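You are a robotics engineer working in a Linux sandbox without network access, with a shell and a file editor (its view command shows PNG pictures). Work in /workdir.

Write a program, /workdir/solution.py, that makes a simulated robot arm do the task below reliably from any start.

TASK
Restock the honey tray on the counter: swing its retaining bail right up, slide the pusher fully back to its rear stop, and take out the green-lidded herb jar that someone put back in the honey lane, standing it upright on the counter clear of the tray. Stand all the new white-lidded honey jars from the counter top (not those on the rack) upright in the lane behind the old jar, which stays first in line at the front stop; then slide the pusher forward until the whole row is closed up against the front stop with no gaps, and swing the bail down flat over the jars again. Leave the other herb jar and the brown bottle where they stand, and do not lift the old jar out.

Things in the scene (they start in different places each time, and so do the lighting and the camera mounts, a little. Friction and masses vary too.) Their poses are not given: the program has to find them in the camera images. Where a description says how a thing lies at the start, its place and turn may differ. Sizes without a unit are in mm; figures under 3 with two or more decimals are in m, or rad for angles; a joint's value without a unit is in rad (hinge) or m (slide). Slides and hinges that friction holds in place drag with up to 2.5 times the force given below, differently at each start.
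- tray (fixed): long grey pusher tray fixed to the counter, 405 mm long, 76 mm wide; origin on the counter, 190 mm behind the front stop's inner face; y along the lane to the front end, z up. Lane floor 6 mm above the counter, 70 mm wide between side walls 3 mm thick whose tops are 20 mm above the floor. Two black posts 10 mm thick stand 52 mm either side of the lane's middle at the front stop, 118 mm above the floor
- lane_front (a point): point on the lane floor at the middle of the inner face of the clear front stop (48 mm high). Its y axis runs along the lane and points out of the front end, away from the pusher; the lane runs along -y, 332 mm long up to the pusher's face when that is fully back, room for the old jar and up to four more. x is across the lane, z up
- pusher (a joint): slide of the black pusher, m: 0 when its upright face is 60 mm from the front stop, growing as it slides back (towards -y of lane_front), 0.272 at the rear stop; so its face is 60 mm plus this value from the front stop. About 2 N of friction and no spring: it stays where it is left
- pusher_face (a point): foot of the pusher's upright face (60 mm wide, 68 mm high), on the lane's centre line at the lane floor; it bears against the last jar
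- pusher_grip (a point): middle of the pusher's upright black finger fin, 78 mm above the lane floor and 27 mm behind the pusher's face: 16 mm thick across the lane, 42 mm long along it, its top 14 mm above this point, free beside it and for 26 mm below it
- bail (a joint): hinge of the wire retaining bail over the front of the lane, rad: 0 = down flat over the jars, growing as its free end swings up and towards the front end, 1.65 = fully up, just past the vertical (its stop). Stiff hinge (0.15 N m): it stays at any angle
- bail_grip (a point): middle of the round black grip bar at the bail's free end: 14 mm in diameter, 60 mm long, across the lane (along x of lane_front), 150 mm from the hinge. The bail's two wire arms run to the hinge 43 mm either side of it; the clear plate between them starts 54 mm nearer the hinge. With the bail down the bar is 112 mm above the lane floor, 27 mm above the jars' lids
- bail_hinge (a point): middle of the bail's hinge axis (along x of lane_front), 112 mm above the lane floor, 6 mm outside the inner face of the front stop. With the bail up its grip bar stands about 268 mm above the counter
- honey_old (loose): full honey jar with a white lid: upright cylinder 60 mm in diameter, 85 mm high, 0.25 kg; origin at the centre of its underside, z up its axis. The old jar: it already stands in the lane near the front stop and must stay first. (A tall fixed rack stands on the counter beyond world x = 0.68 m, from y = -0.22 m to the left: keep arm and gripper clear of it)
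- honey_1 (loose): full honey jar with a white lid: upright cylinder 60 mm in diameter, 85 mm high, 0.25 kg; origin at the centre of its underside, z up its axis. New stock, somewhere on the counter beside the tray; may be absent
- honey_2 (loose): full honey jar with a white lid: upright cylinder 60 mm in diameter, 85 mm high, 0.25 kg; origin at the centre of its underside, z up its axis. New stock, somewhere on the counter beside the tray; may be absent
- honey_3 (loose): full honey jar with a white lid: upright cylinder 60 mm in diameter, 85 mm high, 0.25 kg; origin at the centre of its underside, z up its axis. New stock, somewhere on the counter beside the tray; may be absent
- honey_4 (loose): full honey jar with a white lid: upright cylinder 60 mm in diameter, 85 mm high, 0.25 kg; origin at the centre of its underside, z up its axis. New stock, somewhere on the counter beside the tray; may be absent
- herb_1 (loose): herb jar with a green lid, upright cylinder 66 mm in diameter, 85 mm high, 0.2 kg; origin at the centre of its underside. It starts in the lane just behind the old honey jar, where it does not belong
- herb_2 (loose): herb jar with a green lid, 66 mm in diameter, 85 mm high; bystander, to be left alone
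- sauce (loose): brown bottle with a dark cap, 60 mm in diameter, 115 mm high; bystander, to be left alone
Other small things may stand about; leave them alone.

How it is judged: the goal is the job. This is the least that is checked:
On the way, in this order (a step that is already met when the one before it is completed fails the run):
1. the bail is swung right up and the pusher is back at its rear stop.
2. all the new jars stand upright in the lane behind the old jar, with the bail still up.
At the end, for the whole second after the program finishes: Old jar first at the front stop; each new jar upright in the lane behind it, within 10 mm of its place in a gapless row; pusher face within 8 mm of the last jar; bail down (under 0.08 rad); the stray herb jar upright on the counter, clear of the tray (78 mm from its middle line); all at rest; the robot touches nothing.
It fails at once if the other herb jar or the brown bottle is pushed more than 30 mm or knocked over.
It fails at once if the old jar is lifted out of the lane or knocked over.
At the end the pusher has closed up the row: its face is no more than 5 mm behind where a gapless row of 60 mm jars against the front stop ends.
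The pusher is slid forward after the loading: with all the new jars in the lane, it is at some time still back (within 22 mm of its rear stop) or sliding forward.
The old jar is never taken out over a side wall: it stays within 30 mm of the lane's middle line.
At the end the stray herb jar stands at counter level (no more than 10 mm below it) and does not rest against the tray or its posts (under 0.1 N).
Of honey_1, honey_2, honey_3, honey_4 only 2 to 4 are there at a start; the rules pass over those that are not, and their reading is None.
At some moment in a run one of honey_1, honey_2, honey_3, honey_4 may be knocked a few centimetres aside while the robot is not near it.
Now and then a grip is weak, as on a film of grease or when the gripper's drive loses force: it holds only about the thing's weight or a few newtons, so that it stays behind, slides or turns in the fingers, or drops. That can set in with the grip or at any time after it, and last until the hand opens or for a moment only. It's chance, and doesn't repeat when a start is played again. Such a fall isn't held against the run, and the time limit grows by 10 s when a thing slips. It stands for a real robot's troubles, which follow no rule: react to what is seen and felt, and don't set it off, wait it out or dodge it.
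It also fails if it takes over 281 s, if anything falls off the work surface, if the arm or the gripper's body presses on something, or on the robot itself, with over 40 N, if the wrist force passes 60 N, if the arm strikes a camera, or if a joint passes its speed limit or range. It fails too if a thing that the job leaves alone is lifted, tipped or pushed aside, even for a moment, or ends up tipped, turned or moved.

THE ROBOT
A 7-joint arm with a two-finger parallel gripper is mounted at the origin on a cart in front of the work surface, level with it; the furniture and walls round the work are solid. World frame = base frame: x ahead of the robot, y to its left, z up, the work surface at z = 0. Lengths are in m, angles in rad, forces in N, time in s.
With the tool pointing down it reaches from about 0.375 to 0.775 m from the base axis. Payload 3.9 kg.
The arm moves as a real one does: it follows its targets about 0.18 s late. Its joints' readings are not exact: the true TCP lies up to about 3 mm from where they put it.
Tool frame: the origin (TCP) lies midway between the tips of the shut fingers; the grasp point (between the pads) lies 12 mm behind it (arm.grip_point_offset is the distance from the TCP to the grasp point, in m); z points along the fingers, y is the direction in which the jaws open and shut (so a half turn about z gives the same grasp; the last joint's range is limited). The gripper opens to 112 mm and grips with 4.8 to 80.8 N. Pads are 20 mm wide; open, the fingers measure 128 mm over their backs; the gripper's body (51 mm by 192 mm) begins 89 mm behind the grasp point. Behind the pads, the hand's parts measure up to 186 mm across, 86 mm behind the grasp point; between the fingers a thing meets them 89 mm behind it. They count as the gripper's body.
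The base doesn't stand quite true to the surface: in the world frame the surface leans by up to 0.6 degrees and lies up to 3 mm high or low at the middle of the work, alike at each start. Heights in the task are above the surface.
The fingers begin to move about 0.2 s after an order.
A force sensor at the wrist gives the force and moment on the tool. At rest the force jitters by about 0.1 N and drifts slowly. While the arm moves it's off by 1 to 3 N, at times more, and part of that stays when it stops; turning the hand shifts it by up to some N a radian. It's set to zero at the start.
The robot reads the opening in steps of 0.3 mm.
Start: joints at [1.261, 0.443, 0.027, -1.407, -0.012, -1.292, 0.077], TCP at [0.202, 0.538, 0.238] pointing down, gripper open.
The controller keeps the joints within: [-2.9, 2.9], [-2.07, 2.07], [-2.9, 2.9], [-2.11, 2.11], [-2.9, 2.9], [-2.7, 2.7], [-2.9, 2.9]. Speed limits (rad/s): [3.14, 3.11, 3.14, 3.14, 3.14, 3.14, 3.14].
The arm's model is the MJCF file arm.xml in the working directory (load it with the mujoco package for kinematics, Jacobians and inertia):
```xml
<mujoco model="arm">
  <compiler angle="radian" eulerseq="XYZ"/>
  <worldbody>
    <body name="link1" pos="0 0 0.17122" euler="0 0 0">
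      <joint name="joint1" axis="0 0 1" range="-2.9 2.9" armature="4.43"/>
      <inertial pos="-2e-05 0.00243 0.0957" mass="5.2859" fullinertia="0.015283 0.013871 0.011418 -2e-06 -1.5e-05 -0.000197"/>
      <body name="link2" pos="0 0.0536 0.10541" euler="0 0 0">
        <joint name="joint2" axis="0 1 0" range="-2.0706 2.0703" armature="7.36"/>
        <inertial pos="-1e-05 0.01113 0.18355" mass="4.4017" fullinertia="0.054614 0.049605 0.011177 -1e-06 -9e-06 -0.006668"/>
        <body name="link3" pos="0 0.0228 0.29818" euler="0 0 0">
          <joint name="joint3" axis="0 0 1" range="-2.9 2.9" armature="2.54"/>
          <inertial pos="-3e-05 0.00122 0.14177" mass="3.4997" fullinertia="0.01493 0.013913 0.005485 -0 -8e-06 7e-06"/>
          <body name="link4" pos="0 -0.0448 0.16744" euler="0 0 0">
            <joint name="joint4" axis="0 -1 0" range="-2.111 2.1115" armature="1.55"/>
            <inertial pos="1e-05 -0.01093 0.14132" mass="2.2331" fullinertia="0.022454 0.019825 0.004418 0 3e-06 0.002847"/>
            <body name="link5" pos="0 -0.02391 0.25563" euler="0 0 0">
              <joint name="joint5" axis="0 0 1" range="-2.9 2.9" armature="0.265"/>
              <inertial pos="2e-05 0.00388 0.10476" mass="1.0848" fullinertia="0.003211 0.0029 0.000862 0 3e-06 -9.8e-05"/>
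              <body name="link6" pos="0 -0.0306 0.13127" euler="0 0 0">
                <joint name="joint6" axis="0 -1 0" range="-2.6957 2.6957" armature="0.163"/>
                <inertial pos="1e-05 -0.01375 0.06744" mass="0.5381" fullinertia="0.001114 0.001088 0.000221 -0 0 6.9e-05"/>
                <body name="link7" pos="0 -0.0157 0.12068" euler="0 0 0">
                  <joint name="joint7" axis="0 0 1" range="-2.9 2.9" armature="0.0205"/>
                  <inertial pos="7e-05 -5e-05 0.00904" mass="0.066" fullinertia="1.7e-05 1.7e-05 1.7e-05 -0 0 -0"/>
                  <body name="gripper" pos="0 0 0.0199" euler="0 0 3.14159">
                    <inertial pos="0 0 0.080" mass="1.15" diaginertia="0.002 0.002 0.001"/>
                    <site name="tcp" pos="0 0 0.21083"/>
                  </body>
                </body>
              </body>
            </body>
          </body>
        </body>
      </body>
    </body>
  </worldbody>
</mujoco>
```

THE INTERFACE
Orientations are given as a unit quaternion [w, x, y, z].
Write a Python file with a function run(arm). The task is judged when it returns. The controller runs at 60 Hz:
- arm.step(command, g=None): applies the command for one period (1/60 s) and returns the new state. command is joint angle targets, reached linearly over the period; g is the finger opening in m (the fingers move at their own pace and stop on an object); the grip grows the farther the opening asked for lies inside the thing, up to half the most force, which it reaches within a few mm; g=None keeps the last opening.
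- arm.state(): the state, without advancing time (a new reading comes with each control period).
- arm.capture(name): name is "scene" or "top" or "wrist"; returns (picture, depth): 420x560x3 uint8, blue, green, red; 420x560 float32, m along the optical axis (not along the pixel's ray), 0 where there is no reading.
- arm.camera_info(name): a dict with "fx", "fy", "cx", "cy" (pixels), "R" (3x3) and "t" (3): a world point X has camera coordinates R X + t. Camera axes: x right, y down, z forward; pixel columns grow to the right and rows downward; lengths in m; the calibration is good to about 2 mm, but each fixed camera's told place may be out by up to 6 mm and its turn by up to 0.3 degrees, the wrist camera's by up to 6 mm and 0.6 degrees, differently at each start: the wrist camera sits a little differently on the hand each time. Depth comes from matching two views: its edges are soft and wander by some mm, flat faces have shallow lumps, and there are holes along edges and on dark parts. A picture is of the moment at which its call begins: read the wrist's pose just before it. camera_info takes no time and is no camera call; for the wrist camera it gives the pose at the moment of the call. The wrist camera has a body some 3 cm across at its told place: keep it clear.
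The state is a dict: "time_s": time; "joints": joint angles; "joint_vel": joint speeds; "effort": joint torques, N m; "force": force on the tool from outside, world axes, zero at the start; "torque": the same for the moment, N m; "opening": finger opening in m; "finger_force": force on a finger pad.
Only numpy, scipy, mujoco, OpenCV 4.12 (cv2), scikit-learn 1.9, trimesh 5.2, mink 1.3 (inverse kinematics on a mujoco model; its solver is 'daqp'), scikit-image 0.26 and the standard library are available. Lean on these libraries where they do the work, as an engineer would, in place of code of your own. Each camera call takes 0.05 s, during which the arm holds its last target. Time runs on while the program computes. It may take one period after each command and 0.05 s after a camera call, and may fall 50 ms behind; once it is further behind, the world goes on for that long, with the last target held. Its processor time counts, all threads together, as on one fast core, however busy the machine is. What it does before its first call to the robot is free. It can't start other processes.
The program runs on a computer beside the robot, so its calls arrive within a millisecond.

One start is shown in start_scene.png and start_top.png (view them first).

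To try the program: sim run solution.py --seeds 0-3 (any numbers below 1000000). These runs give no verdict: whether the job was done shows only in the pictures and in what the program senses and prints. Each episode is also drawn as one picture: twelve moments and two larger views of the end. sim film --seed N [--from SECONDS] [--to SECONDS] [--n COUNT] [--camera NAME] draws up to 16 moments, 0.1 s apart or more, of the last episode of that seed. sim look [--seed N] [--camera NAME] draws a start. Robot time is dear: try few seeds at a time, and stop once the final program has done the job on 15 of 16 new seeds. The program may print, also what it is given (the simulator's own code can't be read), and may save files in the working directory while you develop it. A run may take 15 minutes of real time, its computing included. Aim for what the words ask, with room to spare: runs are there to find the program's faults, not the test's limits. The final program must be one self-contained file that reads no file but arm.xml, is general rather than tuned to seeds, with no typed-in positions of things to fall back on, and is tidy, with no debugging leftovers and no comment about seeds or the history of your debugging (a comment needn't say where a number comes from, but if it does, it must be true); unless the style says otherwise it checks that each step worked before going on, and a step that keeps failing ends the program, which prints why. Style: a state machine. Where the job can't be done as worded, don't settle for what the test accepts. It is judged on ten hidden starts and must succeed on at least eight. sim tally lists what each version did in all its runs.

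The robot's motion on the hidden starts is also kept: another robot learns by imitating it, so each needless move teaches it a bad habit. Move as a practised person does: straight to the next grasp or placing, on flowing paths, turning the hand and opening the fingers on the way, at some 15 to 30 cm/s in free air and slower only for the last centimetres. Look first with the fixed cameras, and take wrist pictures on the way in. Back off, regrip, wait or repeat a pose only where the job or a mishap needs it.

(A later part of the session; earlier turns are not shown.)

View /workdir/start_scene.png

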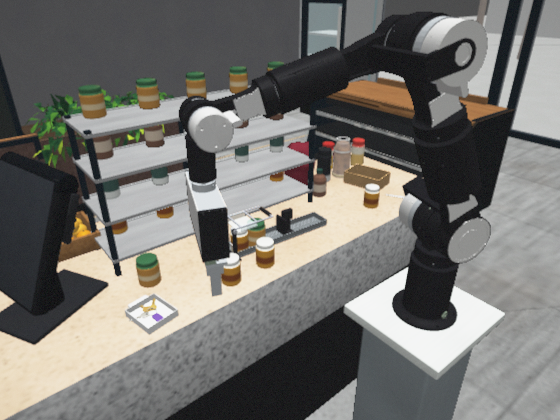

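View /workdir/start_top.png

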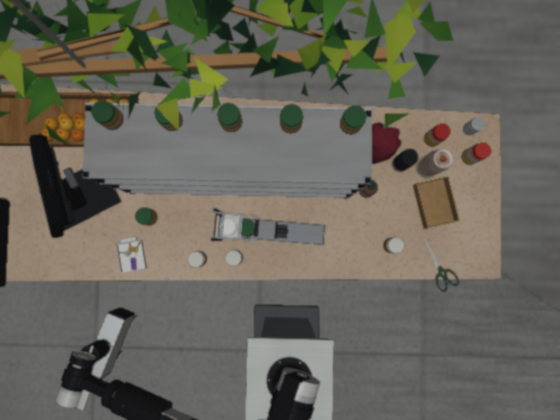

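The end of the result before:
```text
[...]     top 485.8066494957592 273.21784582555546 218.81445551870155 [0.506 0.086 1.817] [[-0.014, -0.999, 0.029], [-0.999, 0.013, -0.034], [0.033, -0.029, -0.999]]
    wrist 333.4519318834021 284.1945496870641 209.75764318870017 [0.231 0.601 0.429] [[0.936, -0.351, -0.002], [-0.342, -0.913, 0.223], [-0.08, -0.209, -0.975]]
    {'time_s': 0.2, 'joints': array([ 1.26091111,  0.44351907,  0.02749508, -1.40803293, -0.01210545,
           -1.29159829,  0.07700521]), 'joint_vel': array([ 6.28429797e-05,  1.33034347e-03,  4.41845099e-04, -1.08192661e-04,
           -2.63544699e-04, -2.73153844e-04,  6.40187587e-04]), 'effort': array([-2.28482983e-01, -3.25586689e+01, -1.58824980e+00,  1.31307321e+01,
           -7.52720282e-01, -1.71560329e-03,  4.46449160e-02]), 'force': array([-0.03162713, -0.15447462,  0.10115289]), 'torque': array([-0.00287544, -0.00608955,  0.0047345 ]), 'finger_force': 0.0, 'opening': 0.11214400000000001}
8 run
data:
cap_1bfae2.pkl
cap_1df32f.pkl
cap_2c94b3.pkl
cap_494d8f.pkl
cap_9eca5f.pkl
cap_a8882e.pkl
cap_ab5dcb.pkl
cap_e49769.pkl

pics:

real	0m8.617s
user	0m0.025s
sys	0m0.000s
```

```bash
cd /workdir; i=0; for h in e49769 ab5dcb 494d8f 9eca5f 1df32f 1bfae2 2c94b3 a8882e; do mv data/cap_$h.pkl data/s$i.pkl; i=$((i+1)); done
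cat > v.py <<'E'
import pickle,cv2,numpy as np
rows=[];r2=[]
for i in range(8):
    d=pickle.load(open(f'data/s{i}.pkl','rb'))
    im,dp=d['top'][0]
    a=cv2.resize(im[160:300,100:440],None,fx=2.4,fy=2.4,interpolation=cv2.INTER_CUBIC)
    z=d['top'][1]; R=np.array(z['R']);t=np.array(z['t'])
    v,u=np.mgrid[:420,:560]
    P=(np.stack([(u-z['cx'])/z['fx']*dp,(v-z['cy'])/z['fy']*dp,dp],-1)-t)@R
    h=cv2.applyColorMap(np.clip((P[...,2]+.02)/.16*255,0,255).astype('uint8'),cv2.COLORMAP_JET);h[dp==0]=0
    b=cv2.resize(h[160:300,100:440],None,fx=2.4,fy=2.4,interpolation=cv2.INTER_NEAREST)
    rows.append(np.hstack([a,b]))
    r2.append(cv2.resize(d['scene'][0][0][150:330,100:420],None,fx=2.4,fy=2.4,interpolation=cv2.INTER_CUBIC))
cv2.imwrite('a.png',np.vstack(rows[:4]));cv2.imwrite('b.png',np.vstack(rows[4:]))
cv2.imwrite('c.png',np.vstack([np.hstack(r2[i:i+2]) for i in range(0,8,2)]))
cv2.imwrite('d.png',d['wrist'][0][0])
E
python3 v.py
```

View /workdir/a.png

View /workdir/b.png

View /workdir/c.png

View /workdir/d.png

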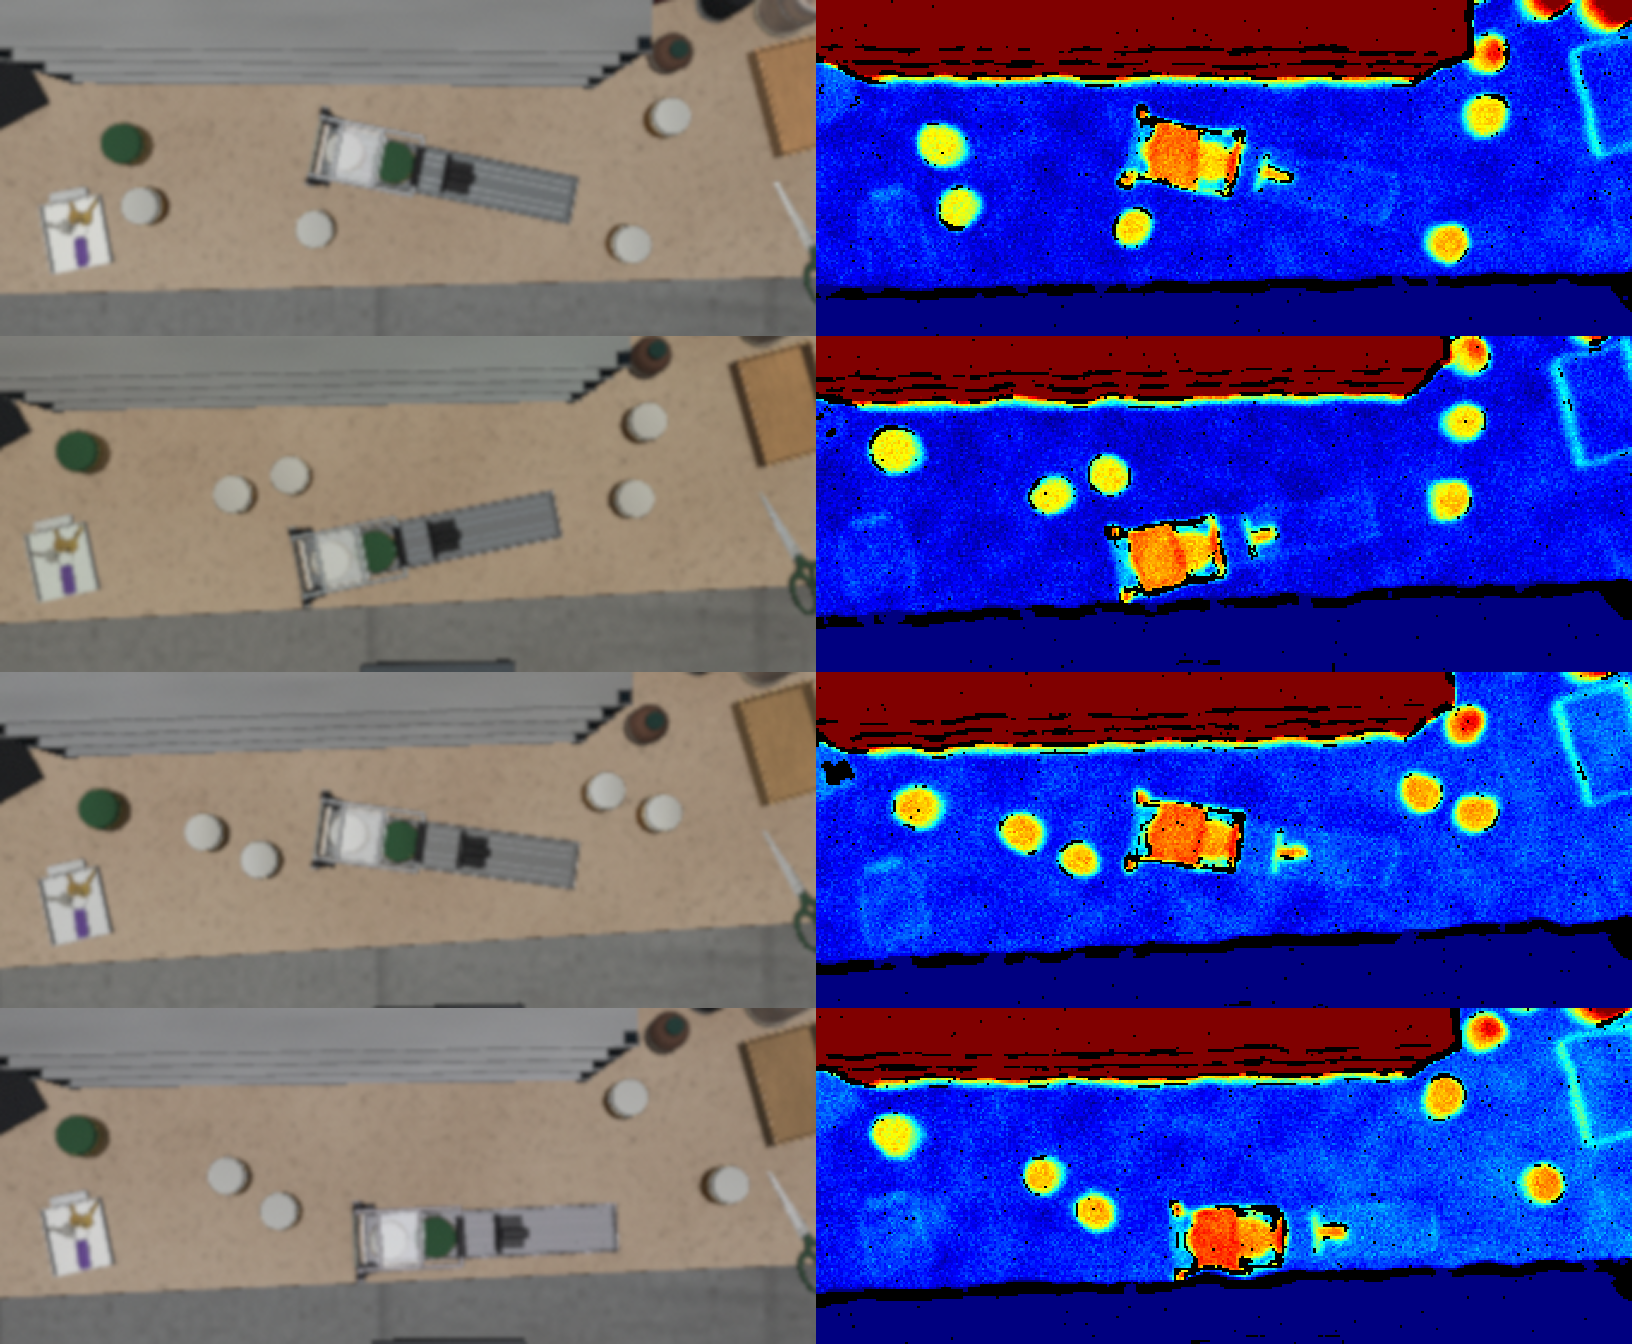

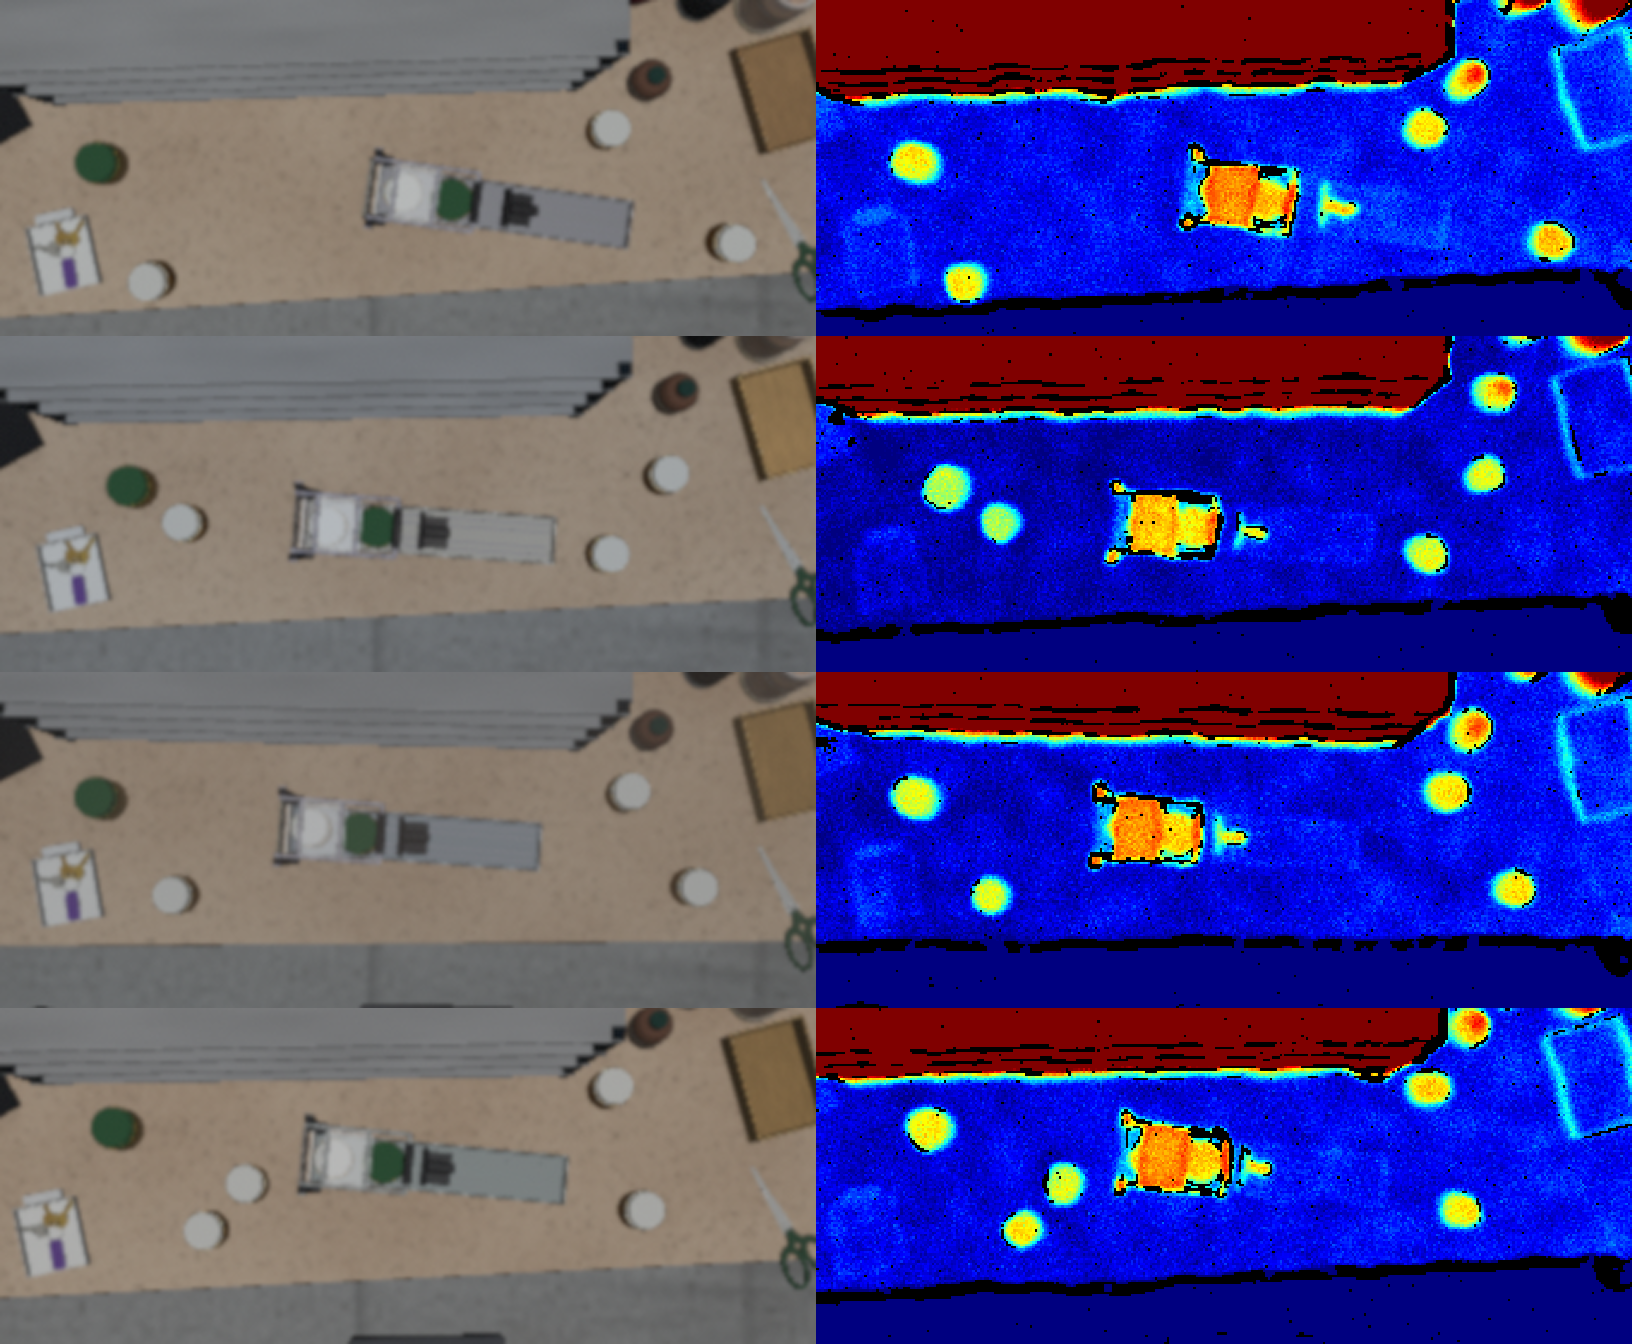

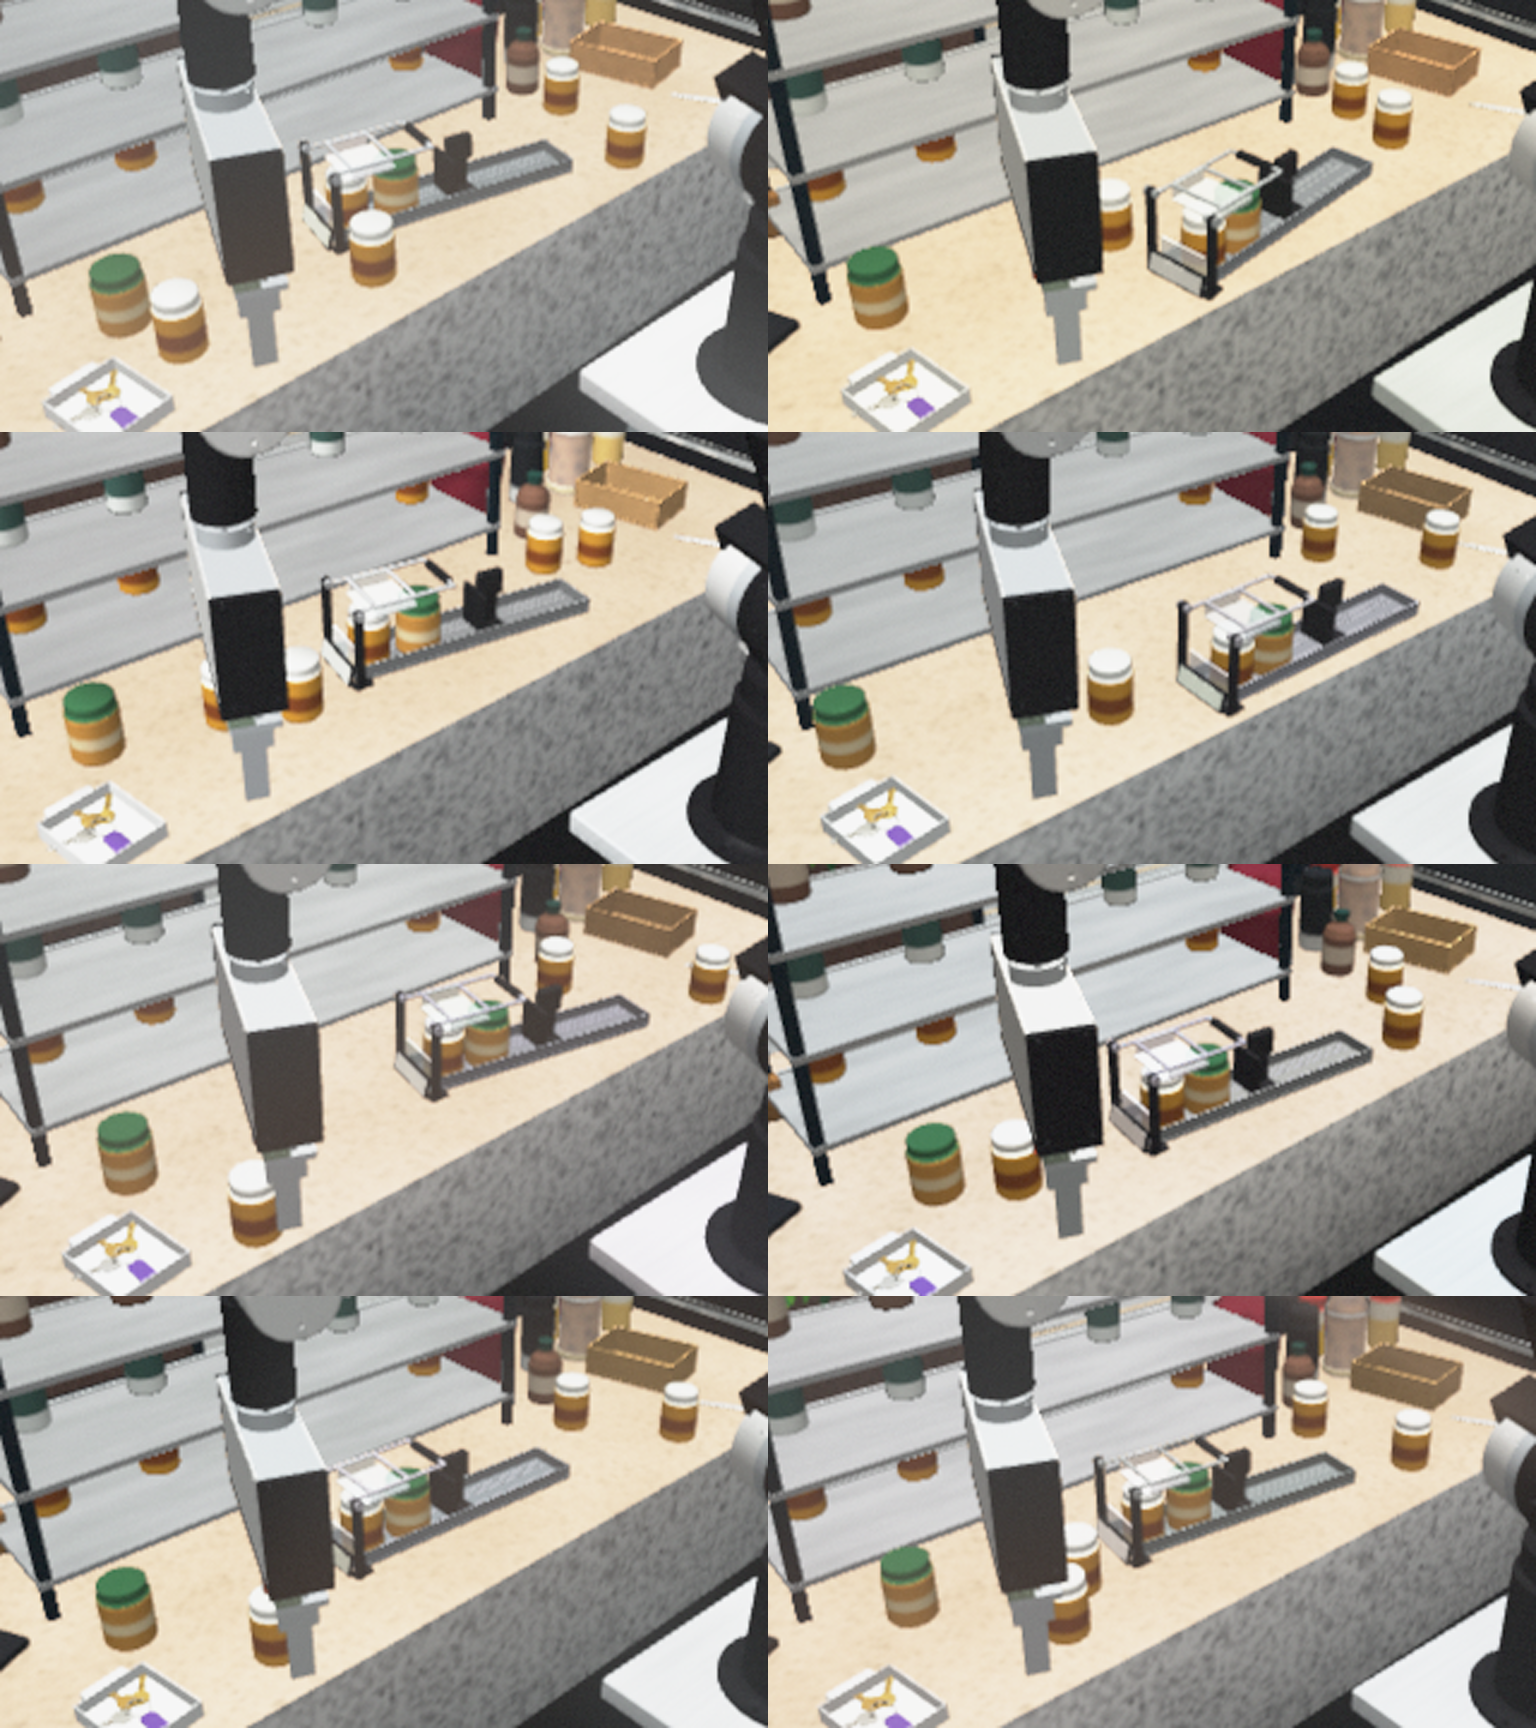

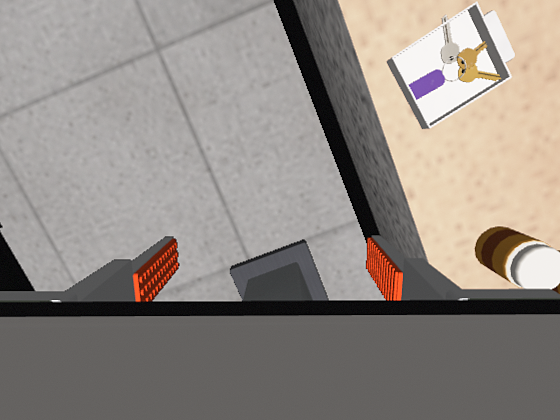

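```bash
cd /workdir; cat > v2.py <<'E'
import pickle,cv2,numpy as np,mujoco
np.set_printoptions(precision=4,suppress=True,linewidth=150)
import importlib; print(importlib.util.find_spec('matplotlib'))
def cloud(d,n):
    im,dp=d[n][0];z=d[n][1]; R=np.array(z['R']);t=np.array(z['t'])
    v,u=np.mgrid[:420,:560]
    return im,dp,(np.stack([(u-z['cx'])/z['fx']*dp,(v-z['cy'])/z['fy']*dp,dp],-1)-t)@R
out=[]
for i in (0,3):
  d=pickle.load(open(f'data/s{i}.pkl','rb'))
  img=np.zeros((700,1600,3),'uint8')
  Ps=np.vstack([cloud(d,n)[2][cloud(d,n)[1]>0] for n in('top','scene')])
  Ps=Ps[(Ps[:,2]>-.03)&(Ps[:,2]<.8)];Ps=Ps[np.argsort(Ps[:,2])]
  col=cv2.applyColorMap(np.clip(Ps[:,2]/.6*255,0,255).astype('uint8')[:,None],cv2.COLORMAP_JET)[:,0]
  for p,c in zip(Ps,col): cv2.circle(img,(int(800-p[1]*1000),int(950-p[0]*1000)),2,tuple(map(int,c)),-1)
  for x in np.arange(.3,.95,.1): cv2.line(img,(0,int(950-x*1000)),(1600,int(950-x*1000)),(255,255,255));cv2.putText(img,'%.1f'%x,(0,int(950-x*1000)),0,.6,(255,255,255))
  for y in np.arange(-.7,.8,.1): cv2.line(img,(int(800-y*1000),0),(int(800-y*1000),700),(255,255,255));cv2.putText(img,'%.1f'%y,(int(800-y*1000),690),0,.6,(255,255,255))
  out.append(img)
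cv2.imwrite('a.png',np.vstack(out))
m=mujoco.MjModel.from_xml_path('arm.xml');D=mujoco.MjData(m)
for i in range(8):
  d=pickle.load(open(f'data/s{i}.pkl','rb'))
  D.qpos[:]=d['state']['joints'];mujoco.mj_kinematics(m,D)
  p=D.site_xpos[0];Rt=D.site_xmat[0].reshape(3,3)
  z=d['wrist'][1];R=np.array(z['R']);t=np.array(z['t'])
  if i==0:print(p,Rt,D.xpos);print(Rt.T@(-R.T@t-p),Rt.T@R.T)
  im,dp,P=cloud(d,'wrist')
  hsv=cv2.cvtColor(im,cv2.COLOR_BGR2HSV)
  mk=(hsv[...,0]<12)&(hsv[...,1]>180)&(hsv[...,2]>120);mk[:,450:]=0
  L=(P-p)@Rt
  for s in (slice(0,280),slice(280,450)):
    k=np.zeros_like(mk);k[:,s]=mk[:,s];v,u=np.nonzero(k)
    print(i,u.mean().round(1),v.mean().round(1),v.min(),k.sum(),(dp[k]>0).mean().round(2),np.median(L[k&(dp>0)],0) if (dp[k]>0).any() else None)
cv2.imwrite('d.png',np.hstack([cv2.resize(im,None,fx=1.5,fy=1.5),cv2.resize(cv2.applyColorMap(np.clip(dp/.5*255,0,255).astype('uint8'),cv2.COLORMAP_JET),None,fx=1.5,fy=1.5)]))
E
python3 v2.py
```

View /workdir/a.png

View /workdir/d.png

```text
None
[0.2017 0.5381 0.2378] [[ 0.351   0.9364 -0.0005]
 [ 0.9364 -0.3511 -0.0013]
 [-0.0014 -0.0001 -1.    ]] [[ 0.      0.      0.    ]
 [ 0.      0.      0.1712]
 [-0.051   0.0163  0.2766]
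 [-0.0337  0.1452  0.546 ]
 [ 0.0312  0.201   0.6967]
 [ 0.1224  0.4302  0.6256]
 [ 0.1868  0.5429  0.5893]
 [ 0.2018  0.5384  0.4686]
 [ 0.2018  0.5383  0.4487]]
[ 0.0689  0.0057 -0.1908] [[-0.0002 -0.975  -0.2221]
 [ 1.      0.0001 -0.0017]
 [ 0.0017 -0.2221  0.975 ]]
0 160.4 280.1 244 848 0.98 [-0.0014 -0.0551 -0.0399]
0 389.6 277.8 242 1306 0.95 [-0.0003  0.0578 -0.0369]
1 151.0 277.2 242 1409 0.99 [-0.0005 -0.0609 -0.0374]
1 378.3 278.4 241 1045 0.96 [-0.0009  0.0519 -0.0376]
2 160.8 278.3 243 799 0.99 [-0.0015 -0.0557 -0.0386]
2 386.8 278.0 243 1263 0.93 [-0.0013  0.0569 -0.0354]
3 157.0 274.9 242 809 1.0 [ 0.0021 -0.0562 -0.0406]
3 387.1 272.9 238 1266 0.95 [ 0.0028  0.0558 -0.038 ]
4 162.9 264.0 234 788 0.98 [ 0.0033 -0.0566 -0.0302]
4 382.5 262.5 232 1087 0.96 [ 0.0048  0.0558 -0.0295]
5 164.0 259.4 232 649 0.97 [ 0.0072 -0.0551 -0.0317]
5 386.3 259.1 229 1064 0.95 [ 0.0076  0.0575 -0.03  ]
6 158.8 275.5 241 1240 0.99 [ 0.0023 -0.0548 -0.0425]
6 391.9 275.5 240 1392 0.96 [ 0.002   0.0576 -0.0403]
7 154.3 275.1 243 703 0.98 [ 0.001  -0.0582 -0.0388]
7 383.0 272.5 238 1141 0.95 [ 0.0021  0.0544 -0.0359]
```

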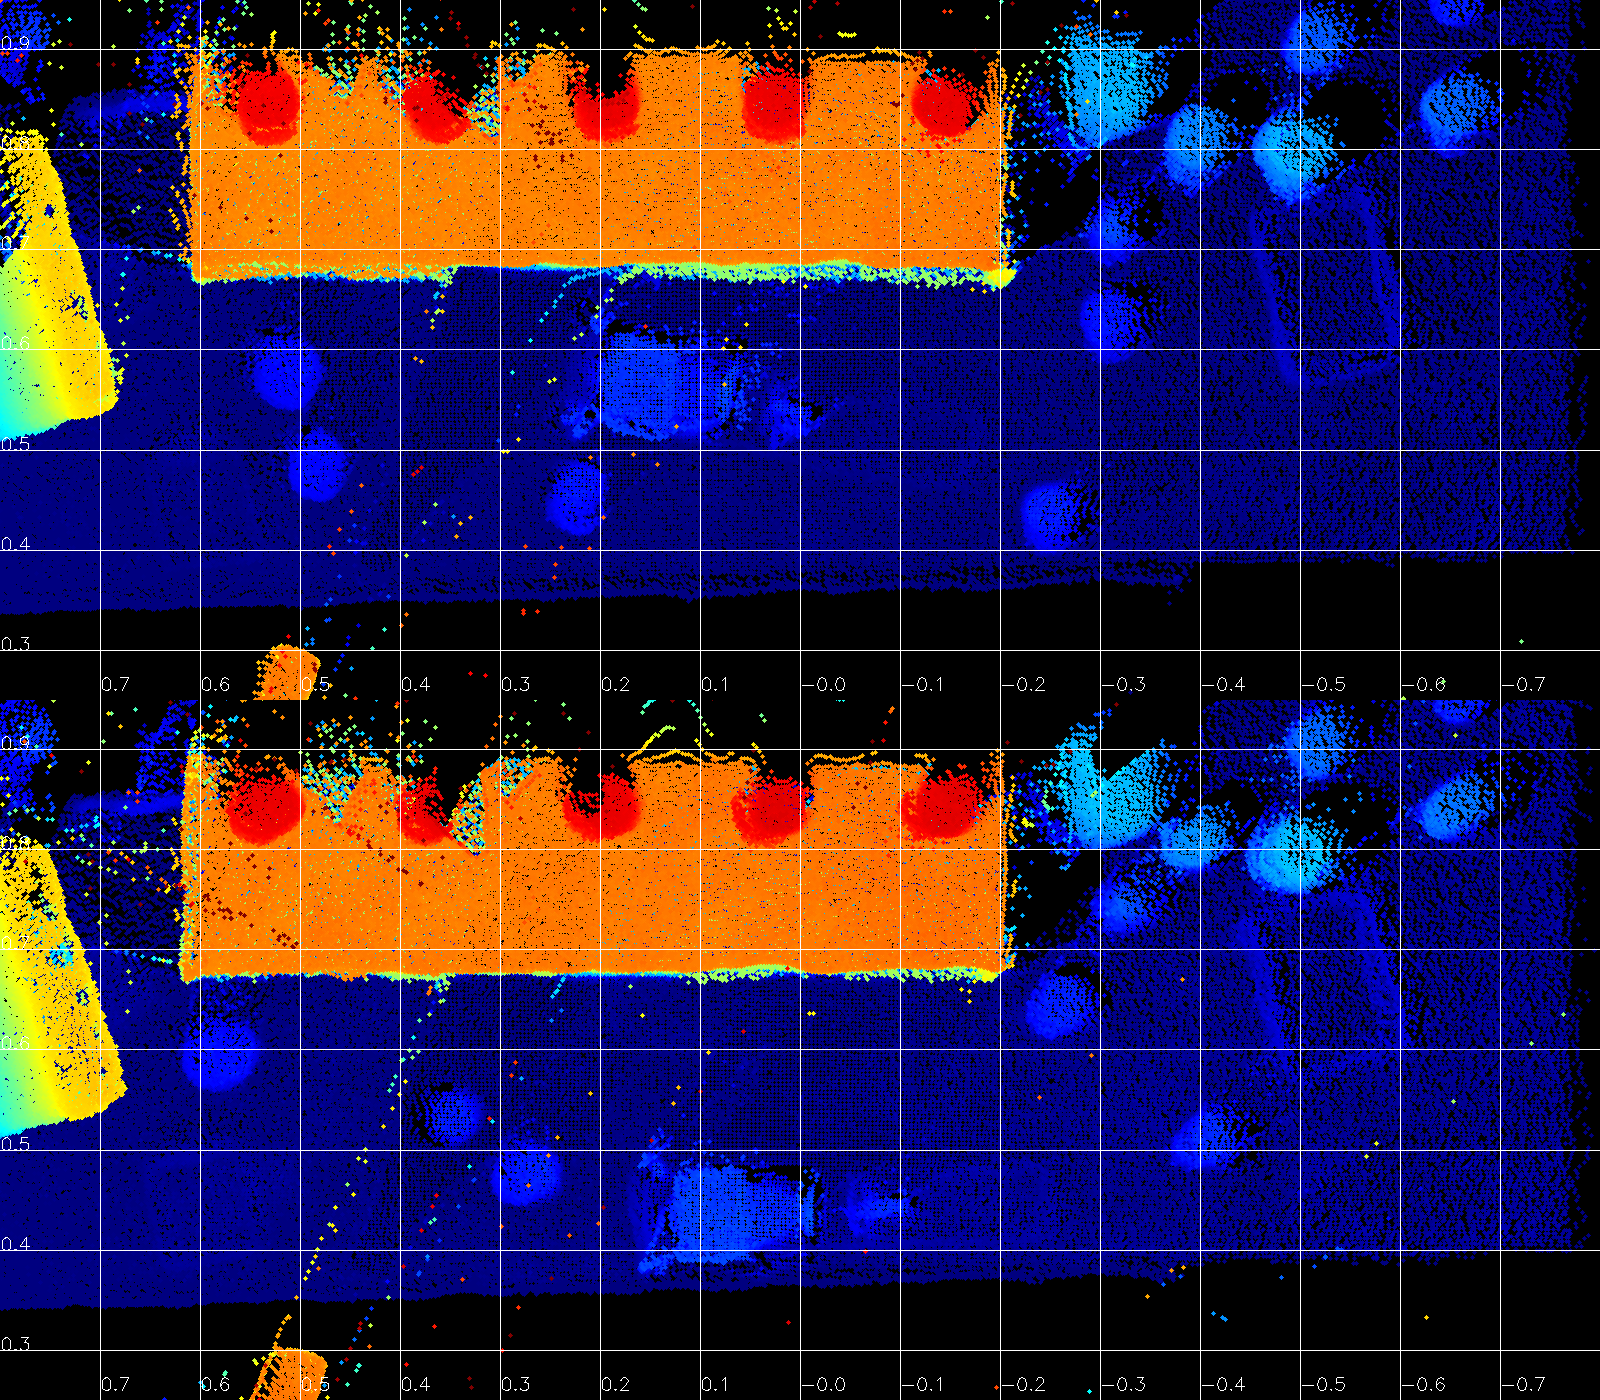

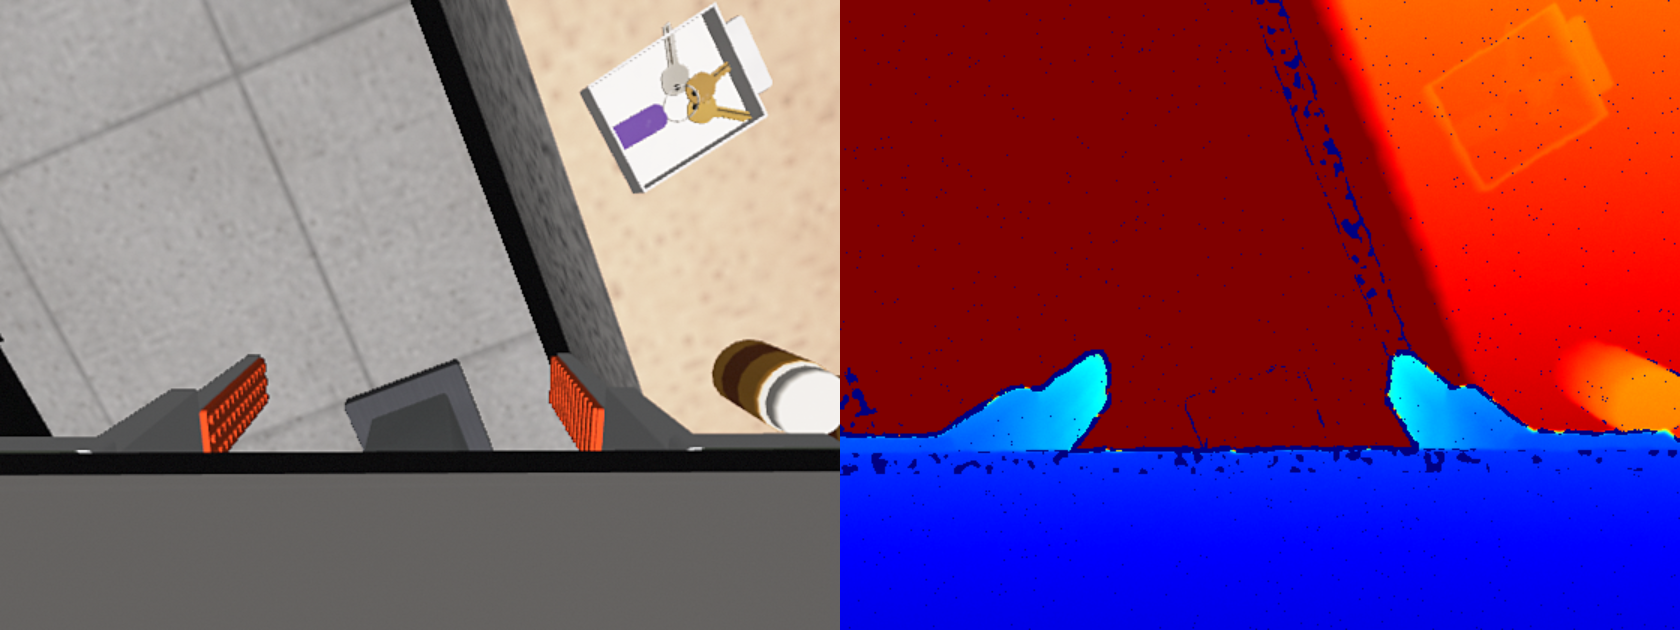

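```bash
cd /workdir; sim look --seed 0 --camera xx; sim look --seed 0; ls pics; cat > v3.py <<'E'
import pickle,cv2,numpy as np,mujoco
m=mujoco.MjModel.from_xml_path('arm.xml');D=mujoco.MjData(m)
def cloud(d,n):
    im,dp=d[n][0];z=d[n][1]; R=np.array(z['R']);t=np.array(z['t'])
    v,u=np.mgrid[:420,:560]
    return im,dp,(np.stack([(u-z['cx'])/z['fx']*dp,(v-z['cy'])/z['fy']*dp,dp],-1)-t)@R
img=np.full((1100,1600,3),255,'uint8');cr=[]
for i in range(8):
  d=pickle.load(open(f'data/s{i}.pkl','rb'))
  D.qpos[:]=d['state']['joints'];mujoco.mj_kinematics(m,D)
  p=D.site_xpos[0];Rt=D.site_xmat[0].reshape(3,3)
  for n,c in (('top',(255,0,0)),('scene',(0,0,255)),('wrist',(0,150,0))):
    im,dp,P=cloud(d,n)
    g=cv2.dilate(dp,np.ones((3,3)))-cv2.erode(dp,np.ones((3,3)))
    L=(P[(dp>0)&(g<(.03 if n!='wrist' else .005))]-p)@Rt
    L=L[(abs(L[:,0])<.15)&(abs(L[:,1])<.18)&(L[:,2]<.02)&(L[:,2]>-.5)]
    if n=='wrist' and i>0: continue
    for k,ox in((0,400),(1,1200)):
      img[(1020+L[:,2]*2000).astype(int),(ox+L[:,k]*2000).astype(int)]=c
  cr.append(cv2.resize(d['wrist'][0][0][220:320,90:470],None,fx=4,fy=4,interpolation=cv2.INTER_CUBIC))
for z in np.arange(0,.51,.05): cv2.line(img,(0,int(1020-z*2000)),(1600,int(1020-z*2000)),(180,180,180));cv2.putText(img,'%.2f'%z,(0,int(1020-z*2000)),0,.6,(0,0,0))
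for ox in (400,1200):
  for x in np.arange(-.15,.16,.05): cv2.line(img,(int(ox+x*2000),0),(int(ox+x*2000),1100),(180,180,180));cv2.putText(img,'%.2f'%x,(int(ox+x*2000),1090),0,.6,(0,0,0))
cv2.imwrite('a.png',img);cv2.imwrite('b.png',np.vstack([cr[0],cr[1],cr[5],cr[6]]))
E
python3 v3.py
```

View /workdir/a.png

View /workdir/b.png

```text
picture: /workdir/pics/look_2.png
look_2.png
refused: cameras: scene, top, wrist
```

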